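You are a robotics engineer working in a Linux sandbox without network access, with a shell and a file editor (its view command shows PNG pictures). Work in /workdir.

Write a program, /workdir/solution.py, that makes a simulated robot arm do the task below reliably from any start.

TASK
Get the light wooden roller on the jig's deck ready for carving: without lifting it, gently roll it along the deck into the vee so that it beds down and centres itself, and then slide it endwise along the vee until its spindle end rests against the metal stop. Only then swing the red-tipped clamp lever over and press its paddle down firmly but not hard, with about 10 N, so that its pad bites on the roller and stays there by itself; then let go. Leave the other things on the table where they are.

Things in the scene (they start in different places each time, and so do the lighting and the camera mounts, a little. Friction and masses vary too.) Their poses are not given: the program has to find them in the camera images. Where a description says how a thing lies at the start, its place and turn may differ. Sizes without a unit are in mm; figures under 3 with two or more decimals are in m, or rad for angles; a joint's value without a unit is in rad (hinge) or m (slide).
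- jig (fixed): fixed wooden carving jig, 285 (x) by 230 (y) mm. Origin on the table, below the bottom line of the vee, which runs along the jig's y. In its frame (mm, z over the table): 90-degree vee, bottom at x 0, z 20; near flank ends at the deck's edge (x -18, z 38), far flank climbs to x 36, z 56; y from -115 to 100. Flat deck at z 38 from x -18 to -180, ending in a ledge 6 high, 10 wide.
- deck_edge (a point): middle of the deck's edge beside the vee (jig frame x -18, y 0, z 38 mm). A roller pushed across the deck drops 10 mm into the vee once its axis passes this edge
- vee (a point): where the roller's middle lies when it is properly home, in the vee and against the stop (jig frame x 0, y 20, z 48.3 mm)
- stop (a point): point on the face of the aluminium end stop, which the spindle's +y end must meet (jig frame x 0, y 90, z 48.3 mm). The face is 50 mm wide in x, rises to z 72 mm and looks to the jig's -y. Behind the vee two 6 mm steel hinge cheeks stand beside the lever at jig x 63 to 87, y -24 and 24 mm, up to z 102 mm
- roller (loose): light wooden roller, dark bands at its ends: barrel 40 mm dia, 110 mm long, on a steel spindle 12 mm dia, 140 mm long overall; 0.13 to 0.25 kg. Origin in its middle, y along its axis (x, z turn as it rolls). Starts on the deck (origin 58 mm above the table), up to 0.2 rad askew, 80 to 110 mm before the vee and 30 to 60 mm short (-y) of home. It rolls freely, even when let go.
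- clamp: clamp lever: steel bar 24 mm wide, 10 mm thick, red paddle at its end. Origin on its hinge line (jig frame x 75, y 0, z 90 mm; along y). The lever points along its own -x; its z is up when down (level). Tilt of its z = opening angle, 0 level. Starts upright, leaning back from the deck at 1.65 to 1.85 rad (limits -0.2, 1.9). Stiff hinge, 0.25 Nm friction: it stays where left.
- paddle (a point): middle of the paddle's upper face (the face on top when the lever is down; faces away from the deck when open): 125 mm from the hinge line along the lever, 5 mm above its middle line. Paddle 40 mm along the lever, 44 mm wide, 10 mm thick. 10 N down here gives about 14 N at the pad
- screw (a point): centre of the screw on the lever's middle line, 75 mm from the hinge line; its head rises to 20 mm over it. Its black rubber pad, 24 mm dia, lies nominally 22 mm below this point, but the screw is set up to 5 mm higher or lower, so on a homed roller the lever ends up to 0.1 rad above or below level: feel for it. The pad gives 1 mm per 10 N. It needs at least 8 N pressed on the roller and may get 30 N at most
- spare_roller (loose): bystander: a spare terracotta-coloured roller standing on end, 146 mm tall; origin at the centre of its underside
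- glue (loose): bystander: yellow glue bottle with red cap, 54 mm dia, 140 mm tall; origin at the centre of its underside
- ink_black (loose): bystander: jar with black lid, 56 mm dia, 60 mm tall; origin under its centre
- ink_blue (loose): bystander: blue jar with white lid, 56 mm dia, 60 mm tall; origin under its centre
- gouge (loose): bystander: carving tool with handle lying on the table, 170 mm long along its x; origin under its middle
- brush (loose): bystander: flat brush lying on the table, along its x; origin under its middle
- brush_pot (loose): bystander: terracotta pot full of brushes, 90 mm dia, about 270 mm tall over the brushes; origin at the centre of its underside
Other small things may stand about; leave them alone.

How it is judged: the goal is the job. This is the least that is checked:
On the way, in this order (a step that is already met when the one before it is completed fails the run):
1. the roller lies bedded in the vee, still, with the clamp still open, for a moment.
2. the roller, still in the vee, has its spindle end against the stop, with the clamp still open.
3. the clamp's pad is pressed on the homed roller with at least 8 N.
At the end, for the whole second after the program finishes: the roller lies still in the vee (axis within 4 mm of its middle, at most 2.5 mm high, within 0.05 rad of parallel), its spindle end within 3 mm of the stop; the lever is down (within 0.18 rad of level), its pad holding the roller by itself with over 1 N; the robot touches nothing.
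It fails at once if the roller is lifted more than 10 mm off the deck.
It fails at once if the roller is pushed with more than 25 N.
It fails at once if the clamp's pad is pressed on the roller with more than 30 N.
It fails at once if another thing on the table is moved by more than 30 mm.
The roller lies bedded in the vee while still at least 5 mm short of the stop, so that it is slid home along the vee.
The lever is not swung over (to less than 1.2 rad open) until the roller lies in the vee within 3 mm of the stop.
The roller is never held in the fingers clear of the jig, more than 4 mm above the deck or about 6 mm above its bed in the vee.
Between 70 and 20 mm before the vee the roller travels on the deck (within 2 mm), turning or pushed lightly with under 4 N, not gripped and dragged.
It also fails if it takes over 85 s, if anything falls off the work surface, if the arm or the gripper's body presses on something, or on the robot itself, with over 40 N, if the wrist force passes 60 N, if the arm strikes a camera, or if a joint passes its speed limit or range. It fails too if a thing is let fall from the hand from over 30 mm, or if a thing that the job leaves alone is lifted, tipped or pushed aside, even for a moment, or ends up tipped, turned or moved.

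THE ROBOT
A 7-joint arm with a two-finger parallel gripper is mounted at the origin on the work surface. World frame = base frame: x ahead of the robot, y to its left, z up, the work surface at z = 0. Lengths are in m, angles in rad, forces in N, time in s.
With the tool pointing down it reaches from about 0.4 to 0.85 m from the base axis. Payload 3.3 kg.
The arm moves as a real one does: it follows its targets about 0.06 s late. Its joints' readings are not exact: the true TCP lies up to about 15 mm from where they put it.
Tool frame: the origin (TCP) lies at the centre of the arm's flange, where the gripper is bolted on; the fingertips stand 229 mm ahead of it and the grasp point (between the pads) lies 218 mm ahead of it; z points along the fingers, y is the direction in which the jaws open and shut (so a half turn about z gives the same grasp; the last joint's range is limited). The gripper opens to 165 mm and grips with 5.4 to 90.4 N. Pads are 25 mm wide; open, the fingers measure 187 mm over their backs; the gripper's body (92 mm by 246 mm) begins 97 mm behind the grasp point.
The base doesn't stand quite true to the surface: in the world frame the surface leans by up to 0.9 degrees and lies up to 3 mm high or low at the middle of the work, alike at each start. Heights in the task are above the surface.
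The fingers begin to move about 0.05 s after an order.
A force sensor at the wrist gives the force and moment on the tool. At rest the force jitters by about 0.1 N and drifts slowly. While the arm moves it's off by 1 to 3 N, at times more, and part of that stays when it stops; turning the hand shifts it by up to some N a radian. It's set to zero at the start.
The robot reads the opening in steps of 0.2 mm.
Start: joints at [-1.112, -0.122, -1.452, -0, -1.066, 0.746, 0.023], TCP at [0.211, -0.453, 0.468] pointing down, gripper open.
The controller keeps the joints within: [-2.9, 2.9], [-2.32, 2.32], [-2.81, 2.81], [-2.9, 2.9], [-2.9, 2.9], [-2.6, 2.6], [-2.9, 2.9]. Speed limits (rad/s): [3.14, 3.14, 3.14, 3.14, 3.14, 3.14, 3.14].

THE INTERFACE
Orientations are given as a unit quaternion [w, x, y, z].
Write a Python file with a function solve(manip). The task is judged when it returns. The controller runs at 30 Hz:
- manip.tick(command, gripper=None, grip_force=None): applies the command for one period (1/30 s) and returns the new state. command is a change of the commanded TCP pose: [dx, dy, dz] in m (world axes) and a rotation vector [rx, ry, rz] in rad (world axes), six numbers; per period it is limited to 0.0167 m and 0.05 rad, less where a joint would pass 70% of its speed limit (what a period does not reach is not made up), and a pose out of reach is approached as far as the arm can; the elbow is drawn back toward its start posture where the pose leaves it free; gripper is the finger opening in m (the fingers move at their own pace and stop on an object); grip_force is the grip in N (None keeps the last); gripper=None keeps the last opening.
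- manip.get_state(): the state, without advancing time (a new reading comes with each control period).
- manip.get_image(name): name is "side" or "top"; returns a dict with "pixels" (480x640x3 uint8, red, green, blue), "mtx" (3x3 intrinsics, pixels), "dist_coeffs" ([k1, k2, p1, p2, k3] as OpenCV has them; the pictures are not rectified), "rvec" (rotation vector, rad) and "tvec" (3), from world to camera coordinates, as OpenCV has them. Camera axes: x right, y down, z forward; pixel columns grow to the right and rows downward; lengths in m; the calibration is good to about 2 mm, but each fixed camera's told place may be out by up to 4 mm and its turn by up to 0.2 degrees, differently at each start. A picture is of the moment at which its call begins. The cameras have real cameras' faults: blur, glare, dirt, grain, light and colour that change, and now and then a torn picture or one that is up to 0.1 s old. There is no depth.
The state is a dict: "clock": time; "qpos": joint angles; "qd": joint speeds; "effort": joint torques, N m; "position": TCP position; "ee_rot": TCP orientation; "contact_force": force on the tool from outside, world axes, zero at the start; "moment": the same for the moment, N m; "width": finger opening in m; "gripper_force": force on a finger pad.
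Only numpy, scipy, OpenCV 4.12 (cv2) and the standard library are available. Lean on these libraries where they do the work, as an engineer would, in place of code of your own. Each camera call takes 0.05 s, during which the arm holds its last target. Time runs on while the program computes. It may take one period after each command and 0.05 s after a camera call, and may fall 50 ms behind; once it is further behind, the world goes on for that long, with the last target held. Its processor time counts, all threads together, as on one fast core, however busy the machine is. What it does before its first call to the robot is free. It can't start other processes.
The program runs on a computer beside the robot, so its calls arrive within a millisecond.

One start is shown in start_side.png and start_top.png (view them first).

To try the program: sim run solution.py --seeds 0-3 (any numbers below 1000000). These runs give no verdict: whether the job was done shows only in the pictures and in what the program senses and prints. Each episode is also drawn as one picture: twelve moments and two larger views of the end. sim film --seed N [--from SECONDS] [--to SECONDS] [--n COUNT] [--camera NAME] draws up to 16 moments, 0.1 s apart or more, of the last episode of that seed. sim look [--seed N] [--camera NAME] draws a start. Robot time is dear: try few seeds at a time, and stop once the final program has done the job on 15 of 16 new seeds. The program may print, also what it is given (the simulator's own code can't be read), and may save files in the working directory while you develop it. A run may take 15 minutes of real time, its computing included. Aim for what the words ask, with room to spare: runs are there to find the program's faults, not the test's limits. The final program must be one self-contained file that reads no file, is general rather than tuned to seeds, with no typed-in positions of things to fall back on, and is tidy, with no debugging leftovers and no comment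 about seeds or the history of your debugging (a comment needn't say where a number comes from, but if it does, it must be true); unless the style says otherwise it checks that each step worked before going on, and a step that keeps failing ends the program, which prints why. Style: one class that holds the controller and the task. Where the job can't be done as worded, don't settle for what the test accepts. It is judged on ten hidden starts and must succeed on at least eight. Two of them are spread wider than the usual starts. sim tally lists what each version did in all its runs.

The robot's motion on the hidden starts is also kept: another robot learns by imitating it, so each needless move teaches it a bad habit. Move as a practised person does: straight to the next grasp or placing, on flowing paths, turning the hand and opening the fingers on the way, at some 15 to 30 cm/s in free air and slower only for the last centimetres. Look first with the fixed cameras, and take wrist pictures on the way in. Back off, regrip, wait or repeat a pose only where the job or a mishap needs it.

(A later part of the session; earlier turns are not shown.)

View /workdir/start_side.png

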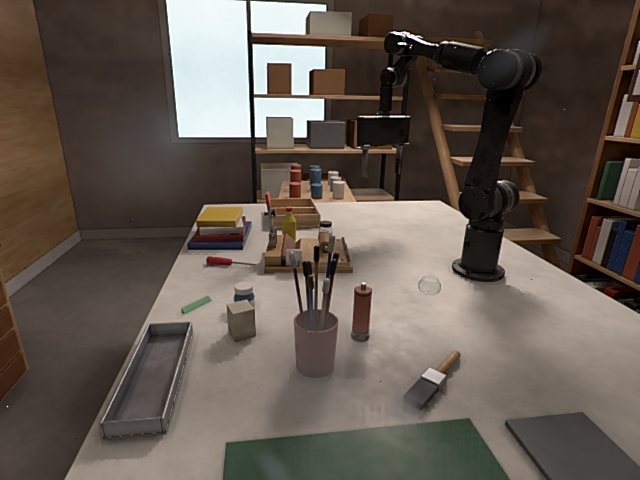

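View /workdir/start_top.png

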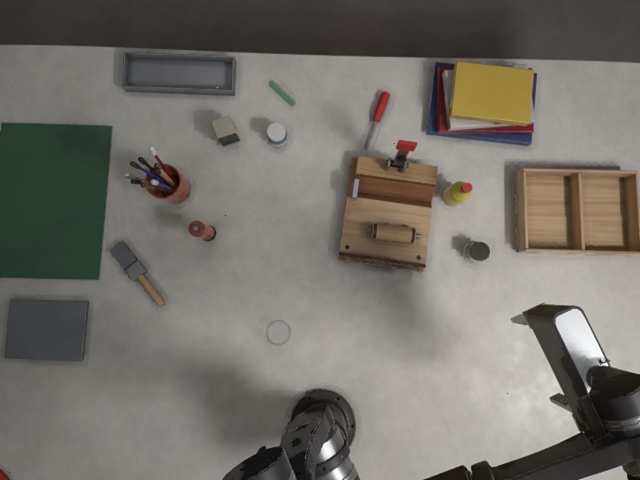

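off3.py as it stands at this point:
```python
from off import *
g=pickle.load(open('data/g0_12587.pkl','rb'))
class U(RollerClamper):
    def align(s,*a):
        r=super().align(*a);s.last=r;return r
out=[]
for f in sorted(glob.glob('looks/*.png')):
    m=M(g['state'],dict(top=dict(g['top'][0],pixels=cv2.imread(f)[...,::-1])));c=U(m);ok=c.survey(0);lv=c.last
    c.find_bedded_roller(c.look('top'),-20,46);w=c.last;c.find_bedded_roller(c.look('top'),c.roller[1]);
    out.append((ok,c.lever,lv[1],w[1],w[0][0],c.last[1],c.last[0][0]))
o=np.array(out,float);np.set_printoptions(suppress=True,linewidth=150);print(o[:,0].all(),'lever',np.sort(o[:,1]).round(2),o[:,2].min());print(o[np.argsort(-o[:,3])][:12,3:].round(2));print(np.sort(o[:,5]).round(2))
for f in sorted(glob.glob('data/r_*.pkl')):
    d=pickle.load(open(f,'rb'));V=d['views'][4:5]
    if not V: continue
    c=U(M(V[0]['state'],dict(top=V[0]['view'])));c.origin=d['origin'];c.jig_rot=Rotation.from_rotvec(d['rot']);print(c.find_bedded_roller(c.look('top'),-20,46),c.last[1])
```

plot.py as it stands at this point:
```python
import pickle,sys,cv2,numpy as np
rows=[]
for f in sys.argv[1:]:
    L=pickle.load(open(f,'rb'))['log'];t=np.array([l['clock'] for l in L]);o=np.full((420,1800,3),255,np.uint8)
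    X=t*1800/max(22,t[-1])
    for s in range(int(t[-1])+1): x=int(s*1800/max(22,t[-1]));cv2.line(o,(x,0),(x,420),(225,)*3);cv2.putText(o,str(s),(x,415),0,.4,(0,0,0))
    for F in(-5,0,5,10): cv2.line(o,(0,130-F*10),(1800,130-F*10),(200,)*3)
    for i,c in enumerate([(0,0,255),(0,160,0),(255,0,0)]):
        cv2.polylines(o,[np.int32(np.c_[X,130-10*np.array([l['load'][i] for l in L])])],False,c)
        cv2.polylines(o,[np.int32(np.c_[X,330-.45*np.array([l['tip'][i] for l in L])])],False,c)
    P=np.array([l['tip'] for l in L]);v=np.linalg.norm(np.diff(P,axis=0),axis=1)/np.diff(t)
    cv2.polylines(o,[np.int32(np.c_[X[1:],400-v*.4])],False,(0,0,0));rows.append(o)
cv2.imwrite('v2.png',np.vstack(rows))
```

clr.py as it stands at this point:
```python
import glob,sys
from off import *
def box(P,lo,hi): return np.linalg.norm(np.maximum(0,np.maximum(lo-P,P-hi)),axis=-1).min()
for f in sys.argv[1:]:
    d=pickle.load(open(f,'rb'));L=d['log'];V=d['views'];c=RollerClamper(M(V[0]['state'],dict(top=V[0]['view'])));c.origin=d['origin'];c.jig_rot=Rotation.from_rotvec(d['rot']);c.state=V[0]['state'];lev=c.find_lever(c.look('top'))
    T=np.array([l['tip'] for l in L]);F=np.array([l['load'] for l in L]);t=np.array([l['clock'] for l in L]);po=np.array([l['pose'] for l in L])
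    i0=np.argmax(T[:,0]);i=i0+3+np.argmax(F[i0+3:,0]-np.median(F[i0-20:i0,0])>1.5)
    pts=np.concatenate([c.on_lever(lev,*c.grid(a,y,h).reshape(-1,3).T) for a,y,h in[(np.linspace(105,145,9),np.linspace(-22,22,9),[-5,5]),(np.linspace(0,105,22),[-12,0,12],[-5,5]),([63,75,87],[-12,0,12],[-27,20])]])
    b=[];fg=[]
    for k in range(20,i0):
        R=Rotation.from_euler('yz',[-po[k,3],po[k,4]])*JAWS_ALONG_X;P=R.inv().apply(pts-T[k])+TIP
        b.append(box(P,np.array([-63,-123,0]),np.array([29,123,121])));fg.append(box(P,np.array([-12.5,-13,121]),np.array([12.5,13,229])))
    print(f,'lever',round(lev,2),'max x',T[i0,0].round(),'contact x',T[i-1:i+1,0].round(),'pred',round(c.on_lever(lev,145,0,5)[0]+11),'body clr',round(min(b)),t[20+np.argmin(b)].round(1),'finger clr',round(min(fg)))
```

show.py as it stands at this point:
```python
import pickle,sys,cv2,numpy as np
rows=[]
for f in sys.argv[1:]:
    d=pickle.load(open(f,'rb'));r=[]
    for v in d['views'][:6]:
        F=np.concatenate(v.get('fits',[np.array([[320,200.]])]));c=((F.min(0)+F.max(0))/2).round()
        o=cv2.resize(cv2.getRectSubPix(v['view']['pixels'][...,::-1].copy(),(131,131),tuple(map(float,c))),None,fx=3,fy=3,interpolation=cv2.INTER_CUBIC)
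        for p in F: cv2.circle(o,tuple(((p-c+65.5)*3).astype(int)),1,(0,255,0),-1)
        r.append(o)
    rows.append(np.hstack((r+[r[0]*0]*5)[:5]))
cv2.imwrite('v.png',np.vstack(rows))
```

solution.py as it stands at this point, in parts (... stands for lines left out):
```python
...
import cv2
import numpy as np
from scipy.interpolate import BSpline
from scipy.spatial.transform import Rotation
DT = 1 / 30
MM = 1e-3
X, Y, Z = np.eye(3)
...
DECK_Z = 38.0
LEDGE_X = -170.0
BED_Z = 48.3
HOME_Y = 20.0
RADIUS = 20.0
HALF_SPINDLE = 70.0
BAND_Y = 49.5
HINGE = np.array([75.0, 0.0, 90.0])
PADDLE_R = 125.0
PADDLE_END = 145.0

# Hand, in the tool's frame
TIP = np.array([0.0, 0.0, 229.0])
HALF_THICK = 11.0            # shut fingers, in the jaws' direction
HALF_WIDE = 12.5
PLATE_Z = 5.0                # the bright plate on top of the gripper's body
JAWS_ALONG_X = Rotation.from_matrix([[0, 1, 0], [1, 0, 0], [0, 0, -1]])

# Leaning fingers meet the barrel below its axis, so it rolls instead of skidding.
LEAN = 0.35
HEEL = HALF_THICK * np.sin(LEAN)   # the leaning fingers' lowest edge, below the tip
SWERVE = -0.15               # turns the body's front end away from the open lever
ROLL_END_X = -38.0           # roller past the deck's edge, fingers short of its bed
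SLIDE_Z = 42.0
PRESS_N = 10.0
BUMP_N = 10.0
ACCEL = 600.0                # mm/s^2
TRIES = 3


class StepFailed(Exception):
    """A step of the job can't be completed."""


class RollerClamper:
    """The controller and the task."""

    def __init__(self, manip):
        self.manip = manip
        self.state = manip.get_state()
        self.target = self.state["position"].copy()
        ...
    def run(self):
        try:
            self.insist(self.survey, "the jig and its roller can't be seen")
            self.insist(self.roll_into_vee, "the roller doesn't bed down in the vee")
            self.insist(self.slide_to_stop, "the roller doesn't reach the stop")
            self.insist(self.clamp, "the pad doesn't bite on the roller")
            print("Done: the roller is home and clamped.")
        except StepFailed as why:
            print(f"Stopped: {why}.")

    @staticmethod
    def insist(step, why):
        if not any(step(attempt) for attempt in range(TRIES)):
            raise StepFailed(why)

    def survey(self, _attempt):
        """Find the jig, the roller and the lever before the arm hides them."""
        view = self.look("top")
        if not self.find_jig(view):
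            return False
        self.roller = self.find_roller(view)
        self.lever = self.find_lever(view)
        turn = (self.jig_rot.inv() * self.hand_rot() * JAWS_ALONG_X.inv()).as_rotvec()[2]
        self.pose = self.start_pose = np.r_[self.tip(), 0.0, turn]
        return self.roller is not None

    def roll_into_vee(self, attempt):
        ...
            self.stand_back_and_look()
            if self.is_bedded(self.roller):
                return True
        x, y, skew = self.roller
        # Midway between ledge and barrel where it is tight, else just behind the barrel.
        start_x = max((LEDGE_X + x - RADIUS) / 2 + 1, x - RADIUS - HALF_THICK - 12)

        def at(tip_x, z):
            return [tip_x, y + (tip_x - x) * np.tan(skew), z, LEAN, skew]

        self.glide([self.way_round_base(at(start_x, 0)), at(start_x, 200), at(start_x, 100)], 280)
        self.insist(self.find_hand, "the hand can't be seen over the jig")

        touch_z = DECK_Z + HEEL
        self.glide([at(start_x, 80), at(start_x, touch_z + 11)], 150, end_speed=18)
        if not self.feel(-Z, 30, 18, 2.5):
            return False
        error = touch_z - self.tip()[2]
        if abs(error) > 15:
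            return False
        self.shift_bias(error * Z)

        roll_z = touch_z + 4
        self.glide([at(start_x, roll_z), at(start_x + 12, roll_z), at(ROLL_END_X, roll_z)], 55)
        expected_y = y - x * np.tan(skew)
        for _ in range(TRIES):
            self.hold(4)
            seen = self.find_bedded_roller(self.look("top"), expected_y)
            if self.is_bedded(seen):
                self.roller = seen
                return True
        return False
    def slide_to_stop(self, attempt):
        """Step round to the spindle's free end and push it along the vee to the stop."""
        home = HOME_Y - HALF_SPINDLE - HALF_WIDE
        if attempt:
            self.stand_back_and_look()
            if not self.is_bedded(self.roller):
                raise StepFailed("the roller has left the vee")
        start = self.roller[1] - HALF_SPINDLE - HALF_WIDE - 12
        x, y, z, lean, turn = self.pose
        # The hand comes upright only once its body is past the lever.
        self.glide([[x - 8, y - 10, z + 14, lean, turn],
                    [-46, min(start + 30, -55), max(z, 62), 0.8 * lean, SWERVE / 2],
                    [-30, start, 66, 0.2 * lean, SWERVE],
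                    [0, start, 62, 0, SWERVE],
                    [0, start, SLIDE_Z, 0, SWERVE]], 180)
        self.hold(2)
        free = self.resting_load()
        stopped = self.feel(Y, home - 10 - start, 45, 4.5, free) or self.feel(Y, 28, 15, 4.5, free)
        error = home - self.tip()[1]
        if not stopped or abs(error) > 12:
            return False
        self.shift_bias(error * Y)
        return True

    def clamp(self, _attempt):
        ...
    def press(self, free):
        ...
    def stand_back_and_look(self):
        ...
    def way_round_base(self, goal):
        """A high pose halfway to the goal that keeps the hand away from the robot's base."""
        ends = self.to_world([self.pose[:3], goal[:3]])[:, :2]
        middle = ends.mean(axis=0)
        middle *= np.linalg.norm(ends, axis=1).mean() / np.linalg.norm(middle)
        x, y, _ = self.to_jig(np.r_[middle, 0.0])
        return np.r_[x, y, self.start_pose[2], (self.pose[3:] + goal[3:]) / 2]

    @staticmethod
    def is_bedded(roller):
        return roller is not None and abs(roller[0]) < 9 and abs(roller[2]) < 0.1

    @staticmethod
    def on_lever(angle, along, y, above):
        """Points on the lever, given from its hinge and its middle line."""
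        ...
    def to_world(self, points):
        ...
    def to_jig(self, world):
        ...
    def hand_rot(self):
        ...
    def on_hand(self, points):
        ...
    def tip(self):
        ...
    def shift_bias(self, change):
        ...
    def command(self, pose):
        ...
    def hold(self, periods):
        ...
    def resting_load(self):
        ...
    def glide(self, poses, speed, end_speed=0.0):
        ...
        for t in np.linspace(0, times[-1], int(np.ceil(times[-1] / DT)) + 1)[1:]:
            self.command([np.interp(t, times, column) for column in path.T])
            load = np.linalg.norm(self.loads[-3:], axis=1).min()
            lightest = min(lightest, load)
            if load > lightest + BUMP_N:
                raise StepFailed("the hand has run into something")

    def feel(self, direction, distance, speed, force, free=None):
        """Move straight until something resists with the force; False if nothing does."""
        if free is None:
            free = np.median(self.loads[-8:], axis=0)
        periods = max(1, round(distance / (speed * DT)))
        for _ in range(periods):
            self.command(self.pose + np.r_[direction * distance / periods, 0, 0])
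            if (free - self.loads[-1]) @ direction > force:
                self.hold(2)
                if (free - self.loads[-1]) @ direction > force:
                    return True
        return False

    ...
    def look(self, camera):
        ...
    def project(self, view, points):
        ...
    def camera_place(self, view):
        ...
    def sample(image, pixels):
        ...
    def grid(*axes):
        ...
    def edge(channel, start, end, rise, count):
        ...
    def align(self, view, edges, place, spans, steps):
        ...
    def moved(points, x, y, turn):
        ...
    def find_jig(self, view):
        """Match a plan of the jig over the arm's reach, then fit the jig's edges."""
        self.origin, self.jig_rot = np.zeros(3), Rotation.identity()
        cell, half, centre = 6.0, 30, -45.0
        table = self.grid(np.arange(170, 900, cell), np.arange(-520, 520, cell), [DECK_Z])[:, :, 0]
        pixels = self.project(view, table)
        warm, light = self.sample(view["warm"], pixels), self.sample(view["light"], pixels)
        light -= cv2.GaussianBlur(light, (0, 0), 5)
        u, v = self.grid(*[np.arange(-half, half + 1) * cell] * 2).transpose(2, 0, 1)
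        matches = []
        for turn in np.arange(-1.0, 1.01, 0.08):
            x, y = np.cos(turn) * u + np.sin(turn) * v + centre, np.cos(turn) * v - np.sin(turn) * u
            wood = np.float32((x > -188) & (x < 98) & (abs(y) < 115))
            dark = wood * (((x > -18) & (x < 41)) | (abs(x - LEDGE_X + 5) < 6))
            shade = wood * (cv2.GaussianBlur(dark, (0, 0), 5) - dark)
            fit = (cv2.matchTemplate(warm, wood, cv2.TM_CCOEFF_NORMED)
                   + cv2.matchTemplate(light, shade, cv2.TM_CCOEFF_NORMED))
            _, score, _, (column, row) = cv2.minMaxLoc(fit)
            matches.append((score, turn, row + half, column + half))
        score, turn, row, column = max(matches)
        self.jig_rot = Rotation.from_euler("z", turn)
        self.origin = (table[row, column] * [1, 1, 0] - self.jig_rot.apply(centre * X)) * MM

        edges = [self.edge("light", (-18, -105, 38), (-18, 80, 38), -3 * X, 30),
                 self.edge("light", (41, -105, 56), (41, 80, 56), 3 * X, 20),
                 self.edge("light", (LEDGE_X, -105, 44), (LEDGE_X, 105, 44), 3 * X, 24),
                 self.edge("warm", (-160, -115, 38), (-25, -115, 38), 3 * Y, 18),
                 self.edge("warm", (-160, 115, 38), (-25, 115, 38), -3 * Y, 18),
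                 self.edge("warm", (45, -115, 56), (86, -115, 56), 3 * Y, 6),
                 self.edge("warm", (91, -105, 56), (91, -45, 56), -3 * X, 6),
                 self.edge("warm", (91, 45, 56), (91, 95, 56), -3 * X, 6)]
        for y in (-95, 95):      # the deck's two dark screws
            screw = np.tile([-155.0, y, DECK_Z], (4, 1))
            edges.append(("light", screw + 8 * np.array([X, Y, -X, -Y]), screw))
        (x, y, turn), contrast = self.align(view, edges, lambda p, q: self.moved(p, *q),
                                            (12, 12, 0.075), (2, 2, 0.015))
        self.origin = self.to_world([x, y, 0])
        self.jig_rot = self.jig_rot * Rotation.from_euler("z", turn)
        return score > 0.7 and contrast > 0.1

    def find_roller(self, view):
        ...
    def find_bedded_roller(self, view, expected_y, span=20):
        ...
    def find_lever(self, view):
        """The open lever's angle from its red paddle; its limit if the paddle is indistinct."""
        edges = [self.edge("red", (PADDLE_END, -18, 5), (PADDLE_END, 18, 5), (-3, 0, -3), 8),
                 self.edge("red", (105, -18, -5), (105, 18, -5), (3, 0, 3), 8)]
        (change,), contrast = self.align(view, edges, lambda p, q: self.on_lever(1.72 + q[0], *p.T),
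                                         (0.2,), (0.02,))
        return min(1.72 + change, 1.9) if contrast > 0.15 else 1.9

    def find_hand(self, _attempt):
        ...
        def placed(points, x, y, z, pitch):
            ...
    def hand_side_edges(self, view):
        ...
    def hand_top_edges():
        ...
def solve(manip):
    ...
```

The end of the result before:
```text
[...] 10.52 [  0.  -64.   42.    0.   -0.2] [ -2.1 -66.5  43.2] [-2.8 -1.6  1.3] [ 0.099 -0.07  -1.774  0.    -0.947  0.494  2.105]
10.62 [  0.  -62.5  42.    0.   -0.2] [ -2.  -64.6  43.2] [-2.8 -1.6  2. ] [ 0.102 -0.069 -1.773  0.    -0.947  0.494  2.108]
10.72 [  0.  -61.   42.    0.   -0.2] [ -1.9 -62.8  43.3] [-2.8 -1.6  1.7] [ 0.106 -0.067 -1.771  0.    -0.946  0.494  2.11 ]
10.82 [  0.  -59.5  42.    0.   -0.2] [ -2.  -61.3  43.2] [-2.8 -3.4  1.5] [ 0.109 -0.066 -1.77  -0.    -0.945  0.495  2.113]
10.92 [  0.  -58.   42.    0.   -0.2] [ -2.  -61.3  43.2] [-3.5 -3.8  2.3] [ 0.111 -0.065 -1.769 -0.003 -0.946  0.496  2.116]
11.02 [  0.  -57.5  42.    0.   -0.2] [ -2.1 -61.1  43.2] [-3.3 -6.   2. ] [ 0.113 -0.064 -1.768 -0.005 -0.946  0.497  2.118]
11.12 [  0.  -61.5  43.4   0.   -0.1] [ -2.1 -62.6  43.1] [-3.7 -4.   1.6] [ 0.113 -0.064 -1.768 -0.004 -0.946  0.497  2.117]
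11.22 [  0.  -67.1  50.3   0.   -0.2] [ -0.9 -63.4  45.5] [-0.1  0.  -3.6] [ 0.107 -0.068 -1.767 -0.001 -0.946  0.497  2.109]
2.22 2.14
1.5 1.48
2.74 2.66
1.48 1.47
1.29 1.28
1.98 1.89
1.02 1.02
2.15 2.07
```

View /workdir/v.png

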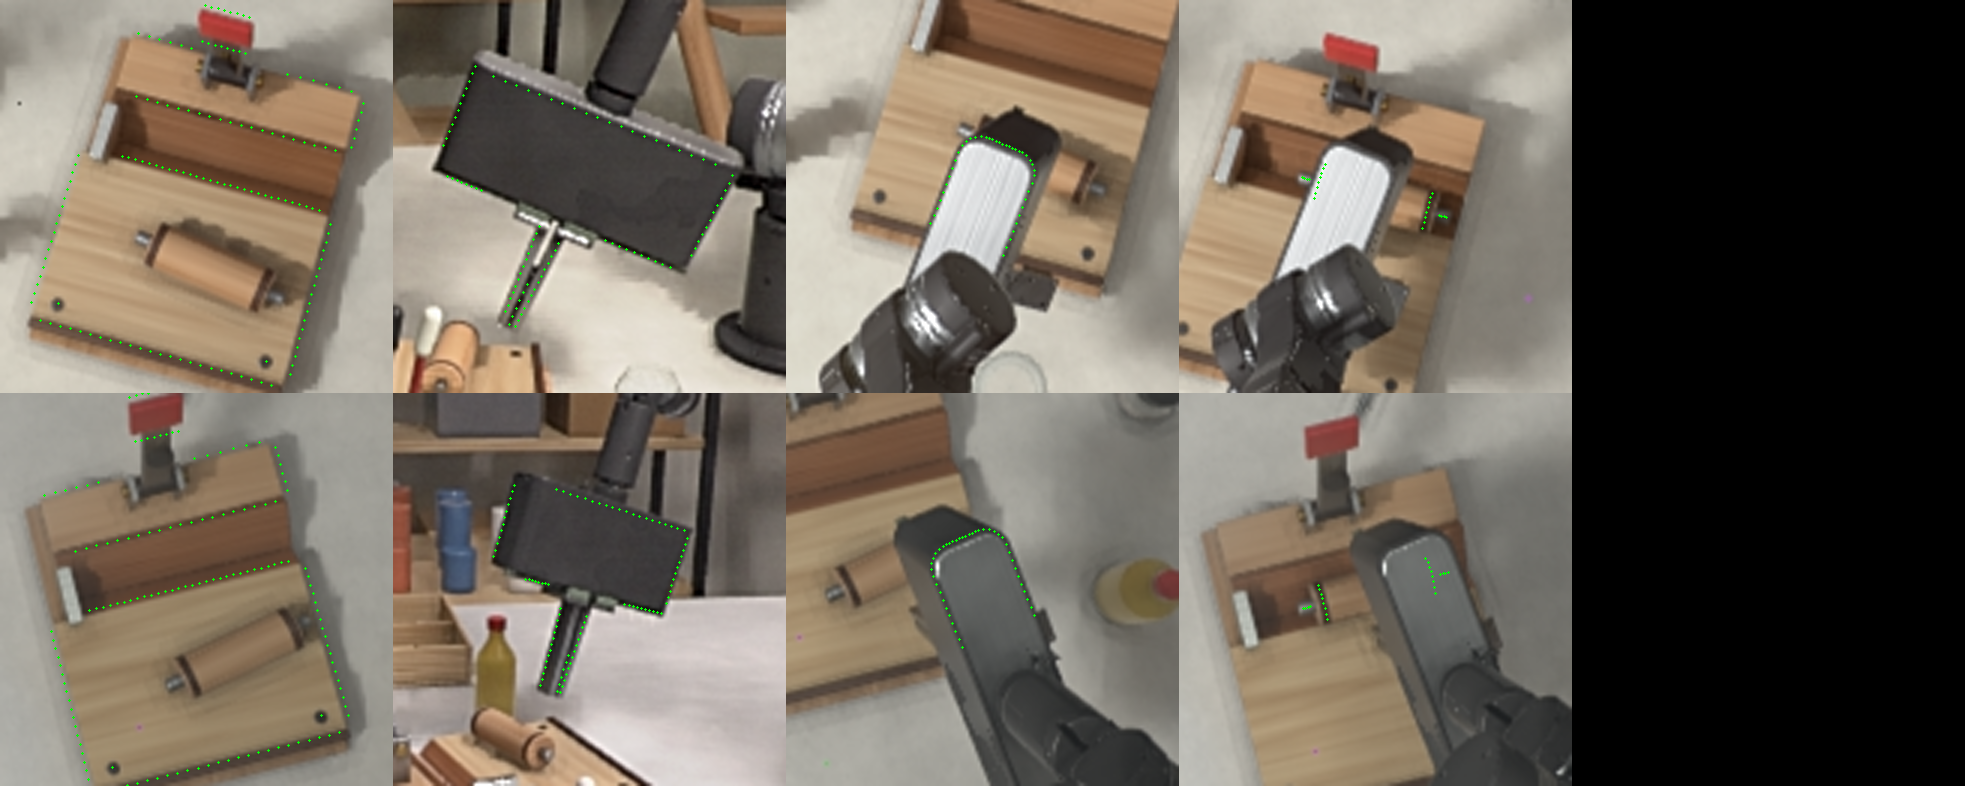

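```bash
cd /workdir; python3 - <<'E'
s=open('solution.py').read()
def rep(a,b):
    global s
    assert a in s,a
    s=s.replace(a,b)
rep('''class StepFailed(Exception):
    """A step of the job can't be completed."""


''','')
s=s.replace("StepFailed","RuntimeError")
rep('''    def feel(self, direction, distance, speed, force, free=None):
        """Move straight until something resists with the force; False if nothing does."""
''','''    def feel(self, direction, distance, speed, force, free=None, give=0.0):
        """Move straight until something resists with the force; False if nothing does.

        free is the load with nothing touched; give is how fast the hand yields
        to a load along each axis, in mm/s per N.
        """
''')
rep("            self.command(self.pose + np.r_[direction * distance / periods, 0, 0])\n",
"            step = direction * distance / periods + give * (self.loads[-1] - free) * DT\n            self.command(self.pose + np.r_[step, 0, 0])\n")
rep('''        free = self.resting_load()
        stopped = self.feel(Y, home - 10 - start, 45, 4.5, free) or self.feel(Y, 28, 15, 4.5, free)
''','''        # Yielding across the vee keeps the grippy fingers from wedging the roller on a flank.
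        free, give = self.resting_load(), 1.5 * X
        stopped = (self.feel(Y, home - 10 - start, 45, 5.5, free, give)
                   or self.feel(Y, 28, 15, 5.5, free, give))
''')
rep('''
        def at(tip_x, z):
            return [tip_x, y + (tip_x - x) * np.tan(skew), z, LEAN, skew]
''','''        turn = max(skew, self.least_turn([start_x, y, 0]))

        def at(tip_x, z):
            return [tip_x, y + (tip_x - x) * np.tan(skew), z, LEAN, turn]
''')
rep('''    @staticmethod
    def is_bedded''','''    def least_turn(self, tip):
        """The smallest turn of the leaning hand at a point that keeps the last joint in range."""
        x, y, _ = self.to_world(tip)
        wrist_back = WRIST_TO_TIP * MM * np.sin(LEAN)
        off_radial = MAX_TWIST - np.arcsin(wrist_back * np.sin(MAX_TWIST) / np.hypot(x, y))
        return np.arctan2(y, x) - off_radial - self.jig_rot.as_rotvec()[2]

    @staticmethod
    def is_bedded''')
rep("JAWS_ALONG_X = ","WRIST_TO_TIP = 490.0\nMAX_TWIST = 1.05             # jaws' direction from the arm's plane, short of the last joint's limit\nJAWS_ALONG_X = ")
rep("(12, 12, 0.075), (2, 2, 0.015)","(14, 20, 0.075), (2, 2, 0.015)")
rep("The open lever's angle from its red paddle; its limit if the paddle is indistinct.","The open lever's angle, by its red paddle.")
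rep("return min(1.72 + change, 1.9) if contrast > 0.15 else 1.9","return 1.72 + change if contrast > 0.1 else None")
rep("        return self.roller is not None\n","        return self.roller is not None and self.lever is not None\n")
rep("the jig and its roller can't be seen","the jig, its roller or its lever can't be seen")
rep("PRESS_N = 10.0\nBUMP_N = 10.0\n","PRESS_N = 10.0\nBUMP_N = 10.0                # a rise in load that ends a free move\n")
open('solution.py','w').write(s)
E
python3 off3.py | head -1
cat solution.py devtail.py > dev.py
# second start: force a large mismatch between the hand's turn and the roller, as the widest starts would need
sed 's/turn = max(skew, self.least_turn(\[start_x, y, 0\]))/turn = 0.3/' dev.py > dev2.py
sim run dev.py --seeds 135 2>&1 | tee out.txt; sim run dev2.py --seeds 106 2>&1 | tee -a out.txt; F=$(grep -o 'data/r_.*' out.txt); python3 plot.py $F; python3 clr.py $F; python3 show.py $F; python3 -c "
import pickle;print(max(l['qpos'][6] for l in pickle.load(open('data/r_15868.pkl','rb'))['log']))"
```

View /workdir/v2.png

```text
True lever [1.59 1.6  1.61 1.61 1.61 1.62 1.62 1.62 1.62 1.64 1.64 1.64 1.64 1.64 1.64 1.65 1.65 1.66 1.66 1.66 1.66 1.66 1.66 1.66 1.66 1.66 1.66 1.67 1.67
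seed 135: ran (18.04 s, 0.17 s of it while the program computed)
  peaks (forces smoothed over 0.04 s; joint_speed as a share of its limit): {'wrist_N': 10.16, 'joint_speed': 0.5}
  printed:
      align 0.15 [ 0.  12.5  0. ] 0.62
      roller [-91.    -26.     -0.125] -37.4 jig [0.511 0.098 0.   ] -0.28
      align 0.15 [-0.07] 0.88
      align 3.5 [-7.5   -5.5    0.019] 0.82
      align 3.5 [-1.875 -5.625] 0.66
      bias 3.5 [-5.9 -5.6 -6.9] [-5.9 -5.6 -6.9]
      bias 5.06 [0.  0.  2.7] [-5.9 -5.6 -4.2]
      align 7.28 [-1.5  3. ] 0.46
      bias 10.97 [-0.  -1.1 -0. ] [-5.9 -6.7 -4.2]
    Paddle pressed with 9.9 N, lever -0.04 rad from level.
    Done: the roller is home and clamped.
    data/r_15868.pkl
seed 135 drawn, picture: /workdir/pics/film_17_135.png
1 run
seed 106: ran (18.02 s, 0.49 s of it while the program computed)
  peaks (forces smoothed over 0.04 s; joint_speed as a share of its limit): {'wrist_N': 10.51, 'joint_speed': 0.29}
  printed:
      align 0.15 [ 1.5   -2.5    0.019] 0.63
      roller [-107.   -20.    -0.2] -41.4 jig [ 0.552 -0.033  0.   ] 0.22
      align 0.15 [-0.02] 0.86
      align 3.2 [-2.    -3.5    0.012] 0.64
      align 3.2 [-1.5  -0.75] 0.64
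      bias 3.2 [-4.2 -0.8 -4.4] [-4.2 -0.8 -4.4]
      bias 4.81 [0.  0.  3.5] [-4.2 -0.8 -0.9]
      align 7.29 [1.  5.5] 0.49
      bias 11.03 [0.  2.1 0. ] [-4.2  1.3 -0.9]
    Paddle pressed with 9.8 N, lever +0.01 rad from level.
    Done: the roller is home and clamped.
    data/r_40963.pkl
seed 106 drawn, picture: /workdir/pics/film_18_106.png
1 run
data/r_15868.pkl lever 1.65 max x 125.0 contact x [107. 103.] pred 102 body clr 17 7.1 finger clr 21
data/r_40963.pkl lever 1.7 max x 131.0 contact x [115. 111.] pred 110 body clr 24 11.1 finger clr 18
2.716878242062739
```

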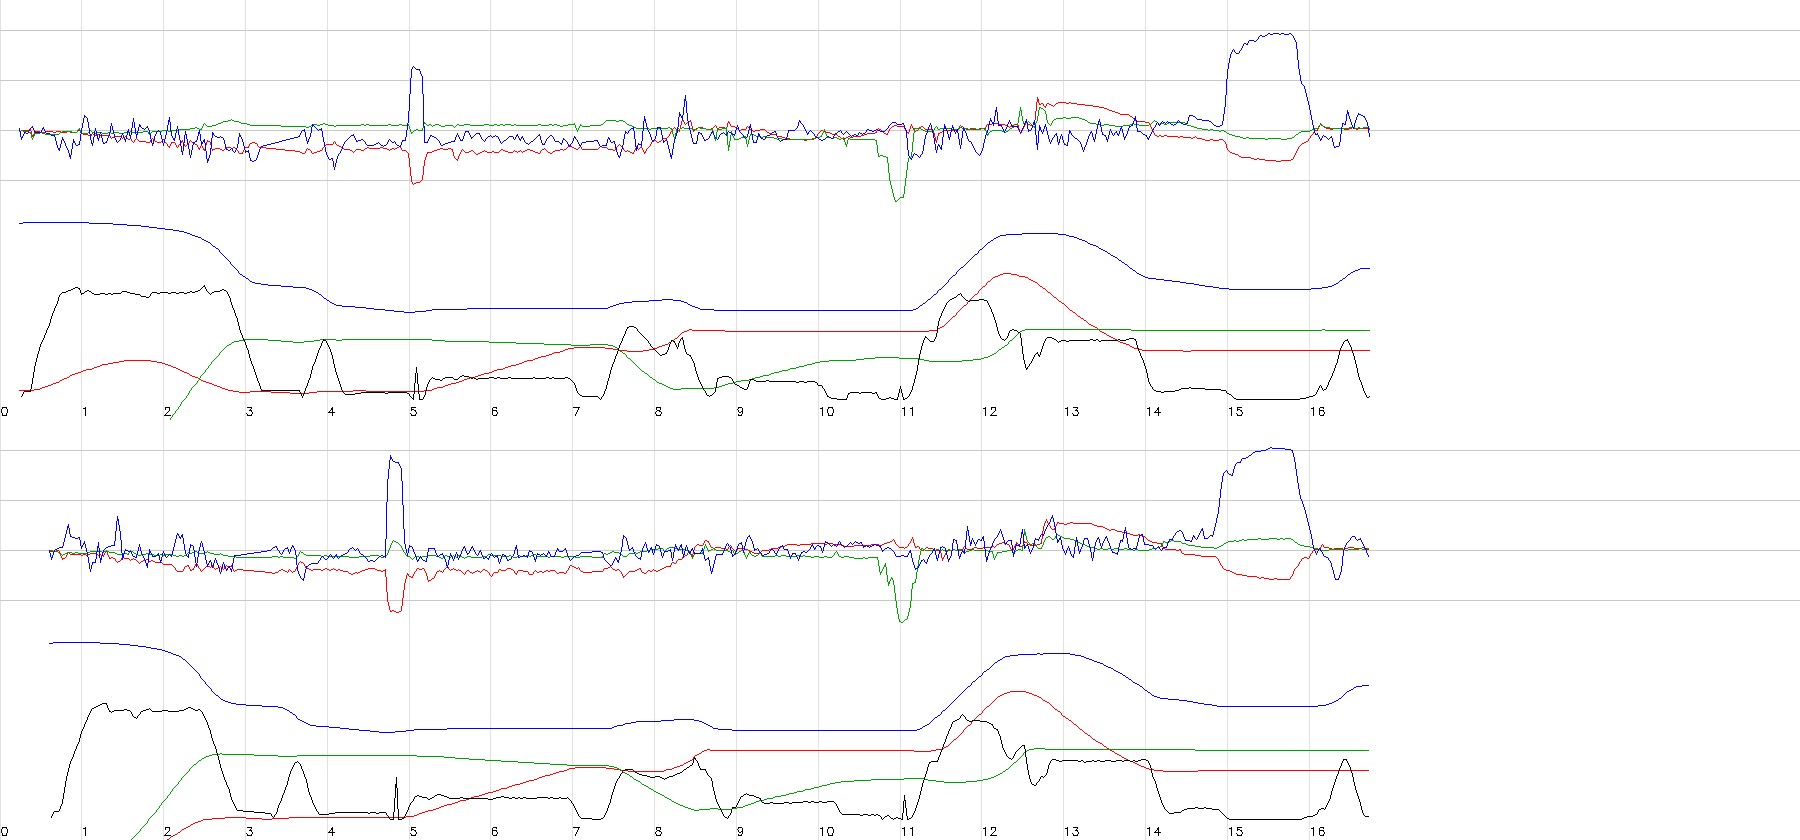

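```bash
cd /workdir; python3 - <<'E'
s=open('solution.py').read()
s=s.replace('''                self.roller = seen
''','''                self.roller = seen
                print(f"Roller bedded, {HOME_Y - seen[1]:.0f} mm short of the stop.")
''').replace('''        self.shift_bias(error * Y)
''','''        self.shift_bias(error * Y)
        print(f"Stop felt, {abs(error):.0f} mm from where it was expected.")
''')
open('solution.py','w').write(s)
E
python3 -m pyflakes solution.py 2>/dev/null; sim run solution.py --seeds 5000-5007 | tee fin1.txt
```

```text
seed 5000: ran (17.73 s, 0.23 s of it while the program computed)
  peaks (forces smoothed over 0.04 s; joint_speed as a share of its limit): {'wrist_N': 10.9, 'joint_speed': 0.47}
  printed:
    Roller bedded, 62 mm short of the stop.
    Stop felt, 3 mm from where it was expected.
    Paddle pressed with 9.8 N, lever -0.04 rad from level.
    Done: the roller is home and clamped.
seed 5001: ran (17.97 s, 0.34 s of it while the program computed)
  peaks (forces smoothed over 0.04 s; joint_speed as a share of its limit): {'wrist_N': 9.89, 'joint_speed': 0.33}
  printed:
    Roller bedded, 49 mm short of the stop.
    Stop felt, 2 mm from where it was expected.
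    Paddle pressed with 9.6 N, lever -0.05 rad from level.
    Done: the roller is home and clamped.
seed 5002: ran (17.81 s, 0.14 s of it while the program computed)
  peaks (forces smoothed over 0.04 s; joint_speed as a share of its limit): {'wrist_N': 12.51, 'joint_speed': 0.43}
  printed:
    Roller bedded, 58 mm short of the stop.
    Stop felt, 3 mm from where it was expected.
    Paddle pressed with 9.7 N, lever -0.07 rad from level.
    Done: the roller is home and clamped.
seed 5003: ran (17.27 s, 0.23 s of it while the program computed)
  peaks (forces smoothed over 0.04 s; joint_speed as a share of its limit): {'wrist_N': 12.86, 'joint_speed': 0.33}
  printed:
    Roller bedded, 38 mm short of the stop.
    Stop felt, 2 mm from where it was expected.
    Paddle pressed with 9.7 N, lever -0.02 rad from level.
    Done: the roller is home and clamped.
seed 5004: ran (17.04 s, 0.17 s of it while the program computed)
  peaks (forces smoothed over 0.04 s; joint_speed as a share of its limit): {'wrist_N': 10.98, 'joint_speed': 0.32}
  printed:
    Roller bedded, 54 mm short of the stop.
    Stop felt, 4 mm from where it was expected.
    Paddle pressed with 9.7 N, lever +0.00 rad from level.
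    Done: the roller is home and clamped.
seed 5005: ran (17.53 s, 0.17 s of it while the program computed)
  peaks (forces smoothed over 0.04 s; joint_speed as a share of its limit): {'wrist_N': 11.08, 'joint_speed': 0.32}
  printed:
    Roller bedded, 57 mm short of the stop.
    Stop felt, 4 mm from where it was expected.
    Paddle pressed with 9.7 N, lever -0.06 rad from level.
    Done: the roller is home and clamped.
seed 5006: ran (17.34 s, 0.24 s of it while the program computed)
  peaks (forces smoothed over 0.04 s; joint_speed as a share of its limit): {'wrist_N': 10.22, 'joint_speed': 0.43}
  printed:
    Roller bedded, 41 mm short of the stop.
    Stop felt, 3 mm from where it was expected.
    Paddle pressed with 9.9 N, lever +0.03 rad from level.
    Done: the roller is home and clamped.
seed 5007: ran (17.57 s, 0.13 s of it while the program computed)
  peaks (forces smoothed over 0.04 s; joint_speed as a share of its limit): {'wrist_N': 10.33, 'joint_speed': 0.32}
  printed:
    Roller bedded, 47 mm short of the stop.
    Stop felt, 2 mm from where it was expected.
    Paddle pressed with 9.9 N, lever -0.05 rad from level.
    Done: the roller is home and clamped.
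seed 5000 drawn, picture: /workdir/pics/film_26_5000.png
seed 5001 drawn, picture: /workdir/pics/film_26_5001.png
seed 5002 drawn, picture: /workdir/pics/film_26_5002.png
seed 5003 drawn, picture: /workdir/pics/film_26_5003.png
seed 5004 drawn, picture: /workdir/pics/film_26_5004.png
seed 5005 drawn, picture: /workdir/pics/film_26_5005.png
seed 5006 drawn, picture: /workdir/pics/film_26_5006.png
seed 5007 drawn, picture: /workdir/pics/film_26_5007.png
8 run
```

```bash
cd /workdir; sim run solution.py --seeds 5008-5015 | tee fin2.txt | grep -v drawn; sim tally; python3 - <<'E'
import cv2,glob,numpy as np
T=[]
for s in range(5000,5016):
    im=cv2.imread(sorted(glob.glob('pics/film_*_%d.png'%s))[-1])
    T.append(cv2.resize(im[845:985,830:1000],None,fx=2.8,fy=2.8,interpolation=cv2.INTER_CUBIC))
cv2.imwrite('v.png',np.vstack([np.hstack(T[i:i+4]) for i in range(0,16,4)]))
E
```

View /workdir/v.png

```text
seed 5008: ran (17.67 s, 0.24 s of it while the program computed)
  peaks (forces smoothed over 0.04 s; joint_speed as a share of its limit): {'wrist_N': 11.28, 'joint_speed': 0.3}
  printed:
    Roller bedded, 61 mm short of the stop.
    Stop felt, 4 mm from where it was expected.
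    Paddle pressed with 9.7 N, lever -0.05 rad from level.
    Done: the roller is home and clamped.
seed 5009: ran (18.03 s, 0.23 s of it while the program computed)
  peaks (forces smoothed over 0.04 s; joint_speed as a share of its limit): {'wrist_N': 11.07, 'joint_speed': 0.36}
  printed:
    Roller bedded, 43 mm short of the stop.
    Stop felt, 0 mm from where it was expected.
    Paddle pressed with 10.0 N, lever -0.01 rad from level.
    Done: the roller is home and clamped.
seed 5010: ran (17.05 s, 0.12 s of it while the program computed)
  peaks (forces smoothed over 0.04 s; joint_speed as a share of its limit): {'wrist_N': 11.71, 'joint_speed': 0.41}
  printed:
    Roller bedded, 51 mm short of the stop.
    Stop felt, 3 mm from where it was expected.
    Paddle pressed with 9.8 N, lever +0.03 rad from level.
    Done: the roller is home and clamped.
seed 5011: ran (18.23 s, 0.57 s of it while the program computed)
  peaks (forces smoothed over 0.04 s; joint_speed as a share of its limit): {'wrist_N': 10.35, 'joint_speed': 0.41}
  printed:
    Roller bedded, 50 mm short of the stop.
    Stop felt, 1 mm from where it was expected.
    Paddle pressed with 9.8 N, lever -0.07 rad from level.
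    Done: the roller is home and clamped.
seed 5012: ran (17.64 s, 0.11 s of it while the program computed)
  peaks (forces smoothed over 0.04 s; joint_speed as a share of its limit): {'wrist_N': 11.09, 'joint_speed': 0.42}
  printed:
    Roller bedded, 57 mm short of the stop.
    Stop felt, 4 mm from where it was expected.
    Paddle pressed with 9.9 N, lever +0.03 rad from level.
    Done: the roller is home and clamped.
seed 5013: ran (18.18 s, 0.15 s of it while the program computed)
  peaks (forces smoothed over 0.04 s; joint_speed as a share of its limit): {'wrist_N': 10.65, 'joint_speed': 0.48}
  printed:
    Roller bedded, 66 mm short of the stop.
    Stop felt, 1 mm from where it was expected.
    Paddle pressed with 9.8 N, lever +0.01 rad from level.
    Done: the roller is home and clamped.
seed 5014: ran (17.59 s, 0.12 s of it while the program computed)
  peaks (forces smoothed over 0.04 s; joint_speed as a share of its limit): {'wrist_N': 11.88, 'joint_speed': 0.42}
  printed:
    Roller bedded, 43 mm short of the stop.
    Stop felt, 3 mm from where it was expected.
    Paddle pressed with 9.6 N, lever -0.06 rad from level.
    Done: the roller is home and clamped.
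seed 5015: ran (16.95 s, 0.18 s of it while the program computed)
  peaks (forces smoothed over 0.04 s; joint_speed as a share of its limit): {'wrist_N': 10.58, 'joint_speed': 0.3}
  printed:
    Roller bedded, 41 mm short of the stop.
    Stop felt, 4 mm from where it was expected.
    Paddle pressed with 9.7 N, lever +0.02 rad from level.
    Done: the roller is home and clamped.
8 run
version 1, grab.py: 2 runs, on seeds 0-1; peak wrist force 0 N, highest fall 0 mm, largest shift of a thing to be left alone 0 mm
version 2, exp.py: 1 runs, on seeds 1; peak wrist force 10 N, highest fall 2 mm, largest shift of a thing to be left alone 0 mm
version 3, exp.py: 1 runs, on seeds 1; peak wrist force 12 N, highest fall 1 mm, largest shift of a thing to be left alone 0 mm
version 4, dev.py: 3 runs, on seeds 0,119,130; peak wrist force 11 N, highest fall 0 mm, largest shift of a thing to be left alone 0 mm
version 5, dev.py: 3 runs, on seeds 0,119,130; peak wrist force 11 N, highest fall 2 mm, largest shift of a thing to be left alone 0 mm
version 6, dev.py: 3 runs, on seeds 123,158,164; peak wrist force 12 N, highest fall 1 mm, largest shift of a thing to be left alone 0 mm
version 7, fault.py: 1 runs, on seeds 118; peak wrist force 12 N, highest fall 1 mm, largest shift of a thing to be left alone 0 mm
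version 8, dev.py: 2 runs, on seeds 135,165; peak wrist force 10 N, highest fall 1 mm, largest shift of a thing to be left alone 0 mm
version 9, dev.py: 1 runs, on seeds 135; peak wrist force 10 N, highest fall 1 mm, largest shift of a thing to be left alone 0 mm
version 10, dev2.py: 1 runs, on seeds 106; peak wrist force 10 N, highest fall 1 mm, largest shift of a thing to be left alone 0 mm
version 11, solution.py as it stands: 16 runs, on seeds 5000-5015; peak wrist force 13 N, highest fall 2 mm, largest shift of a thing to be left alone 0 mm
```

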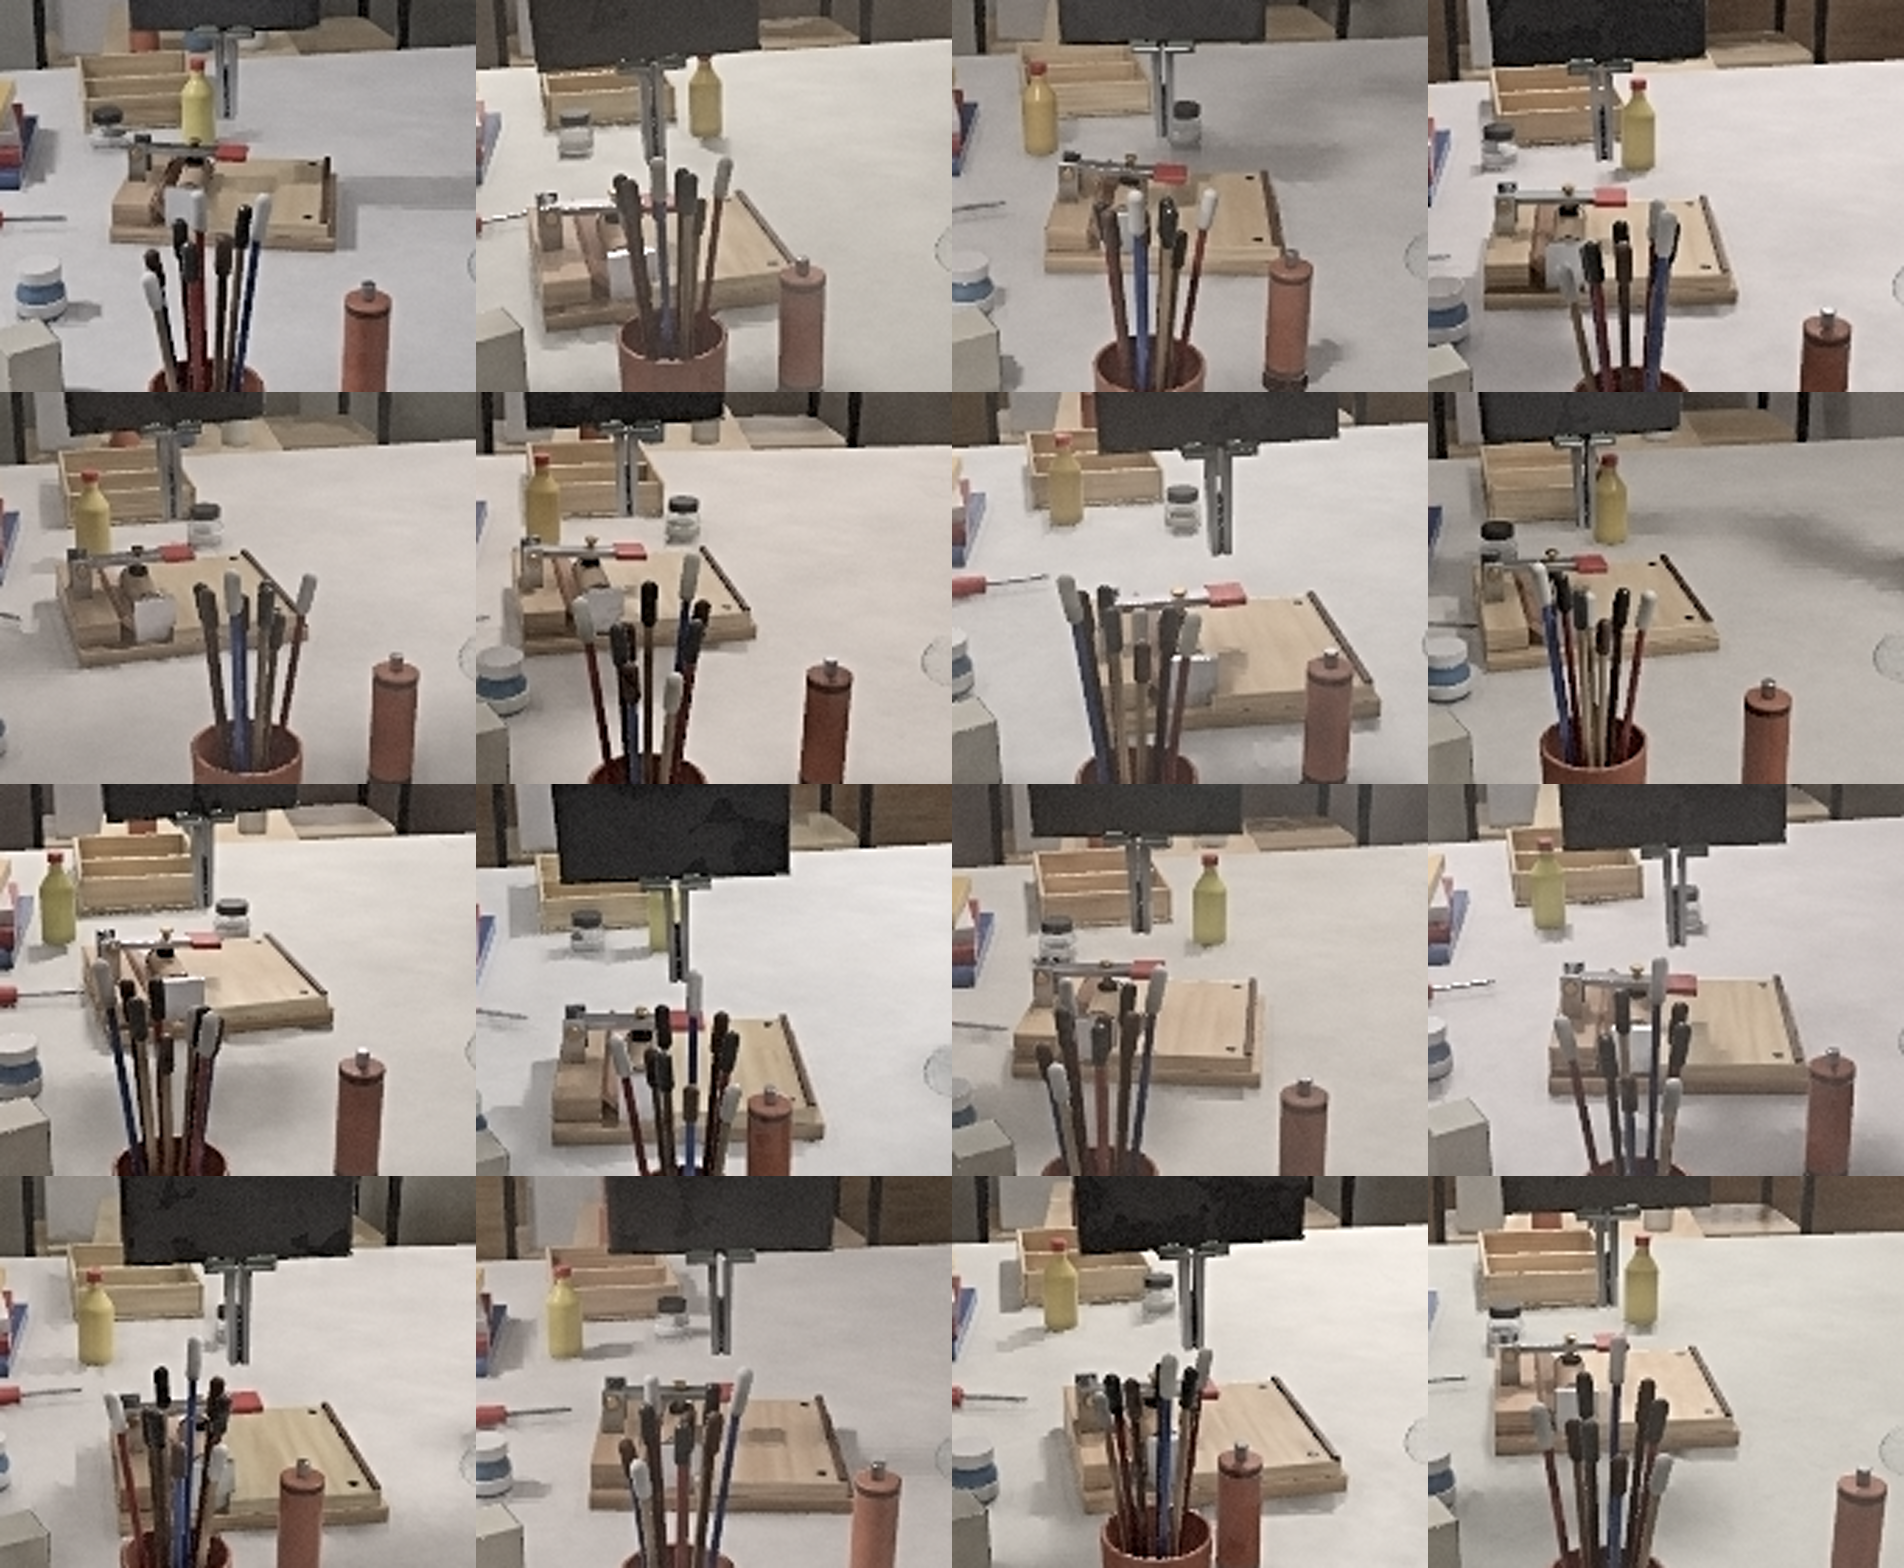

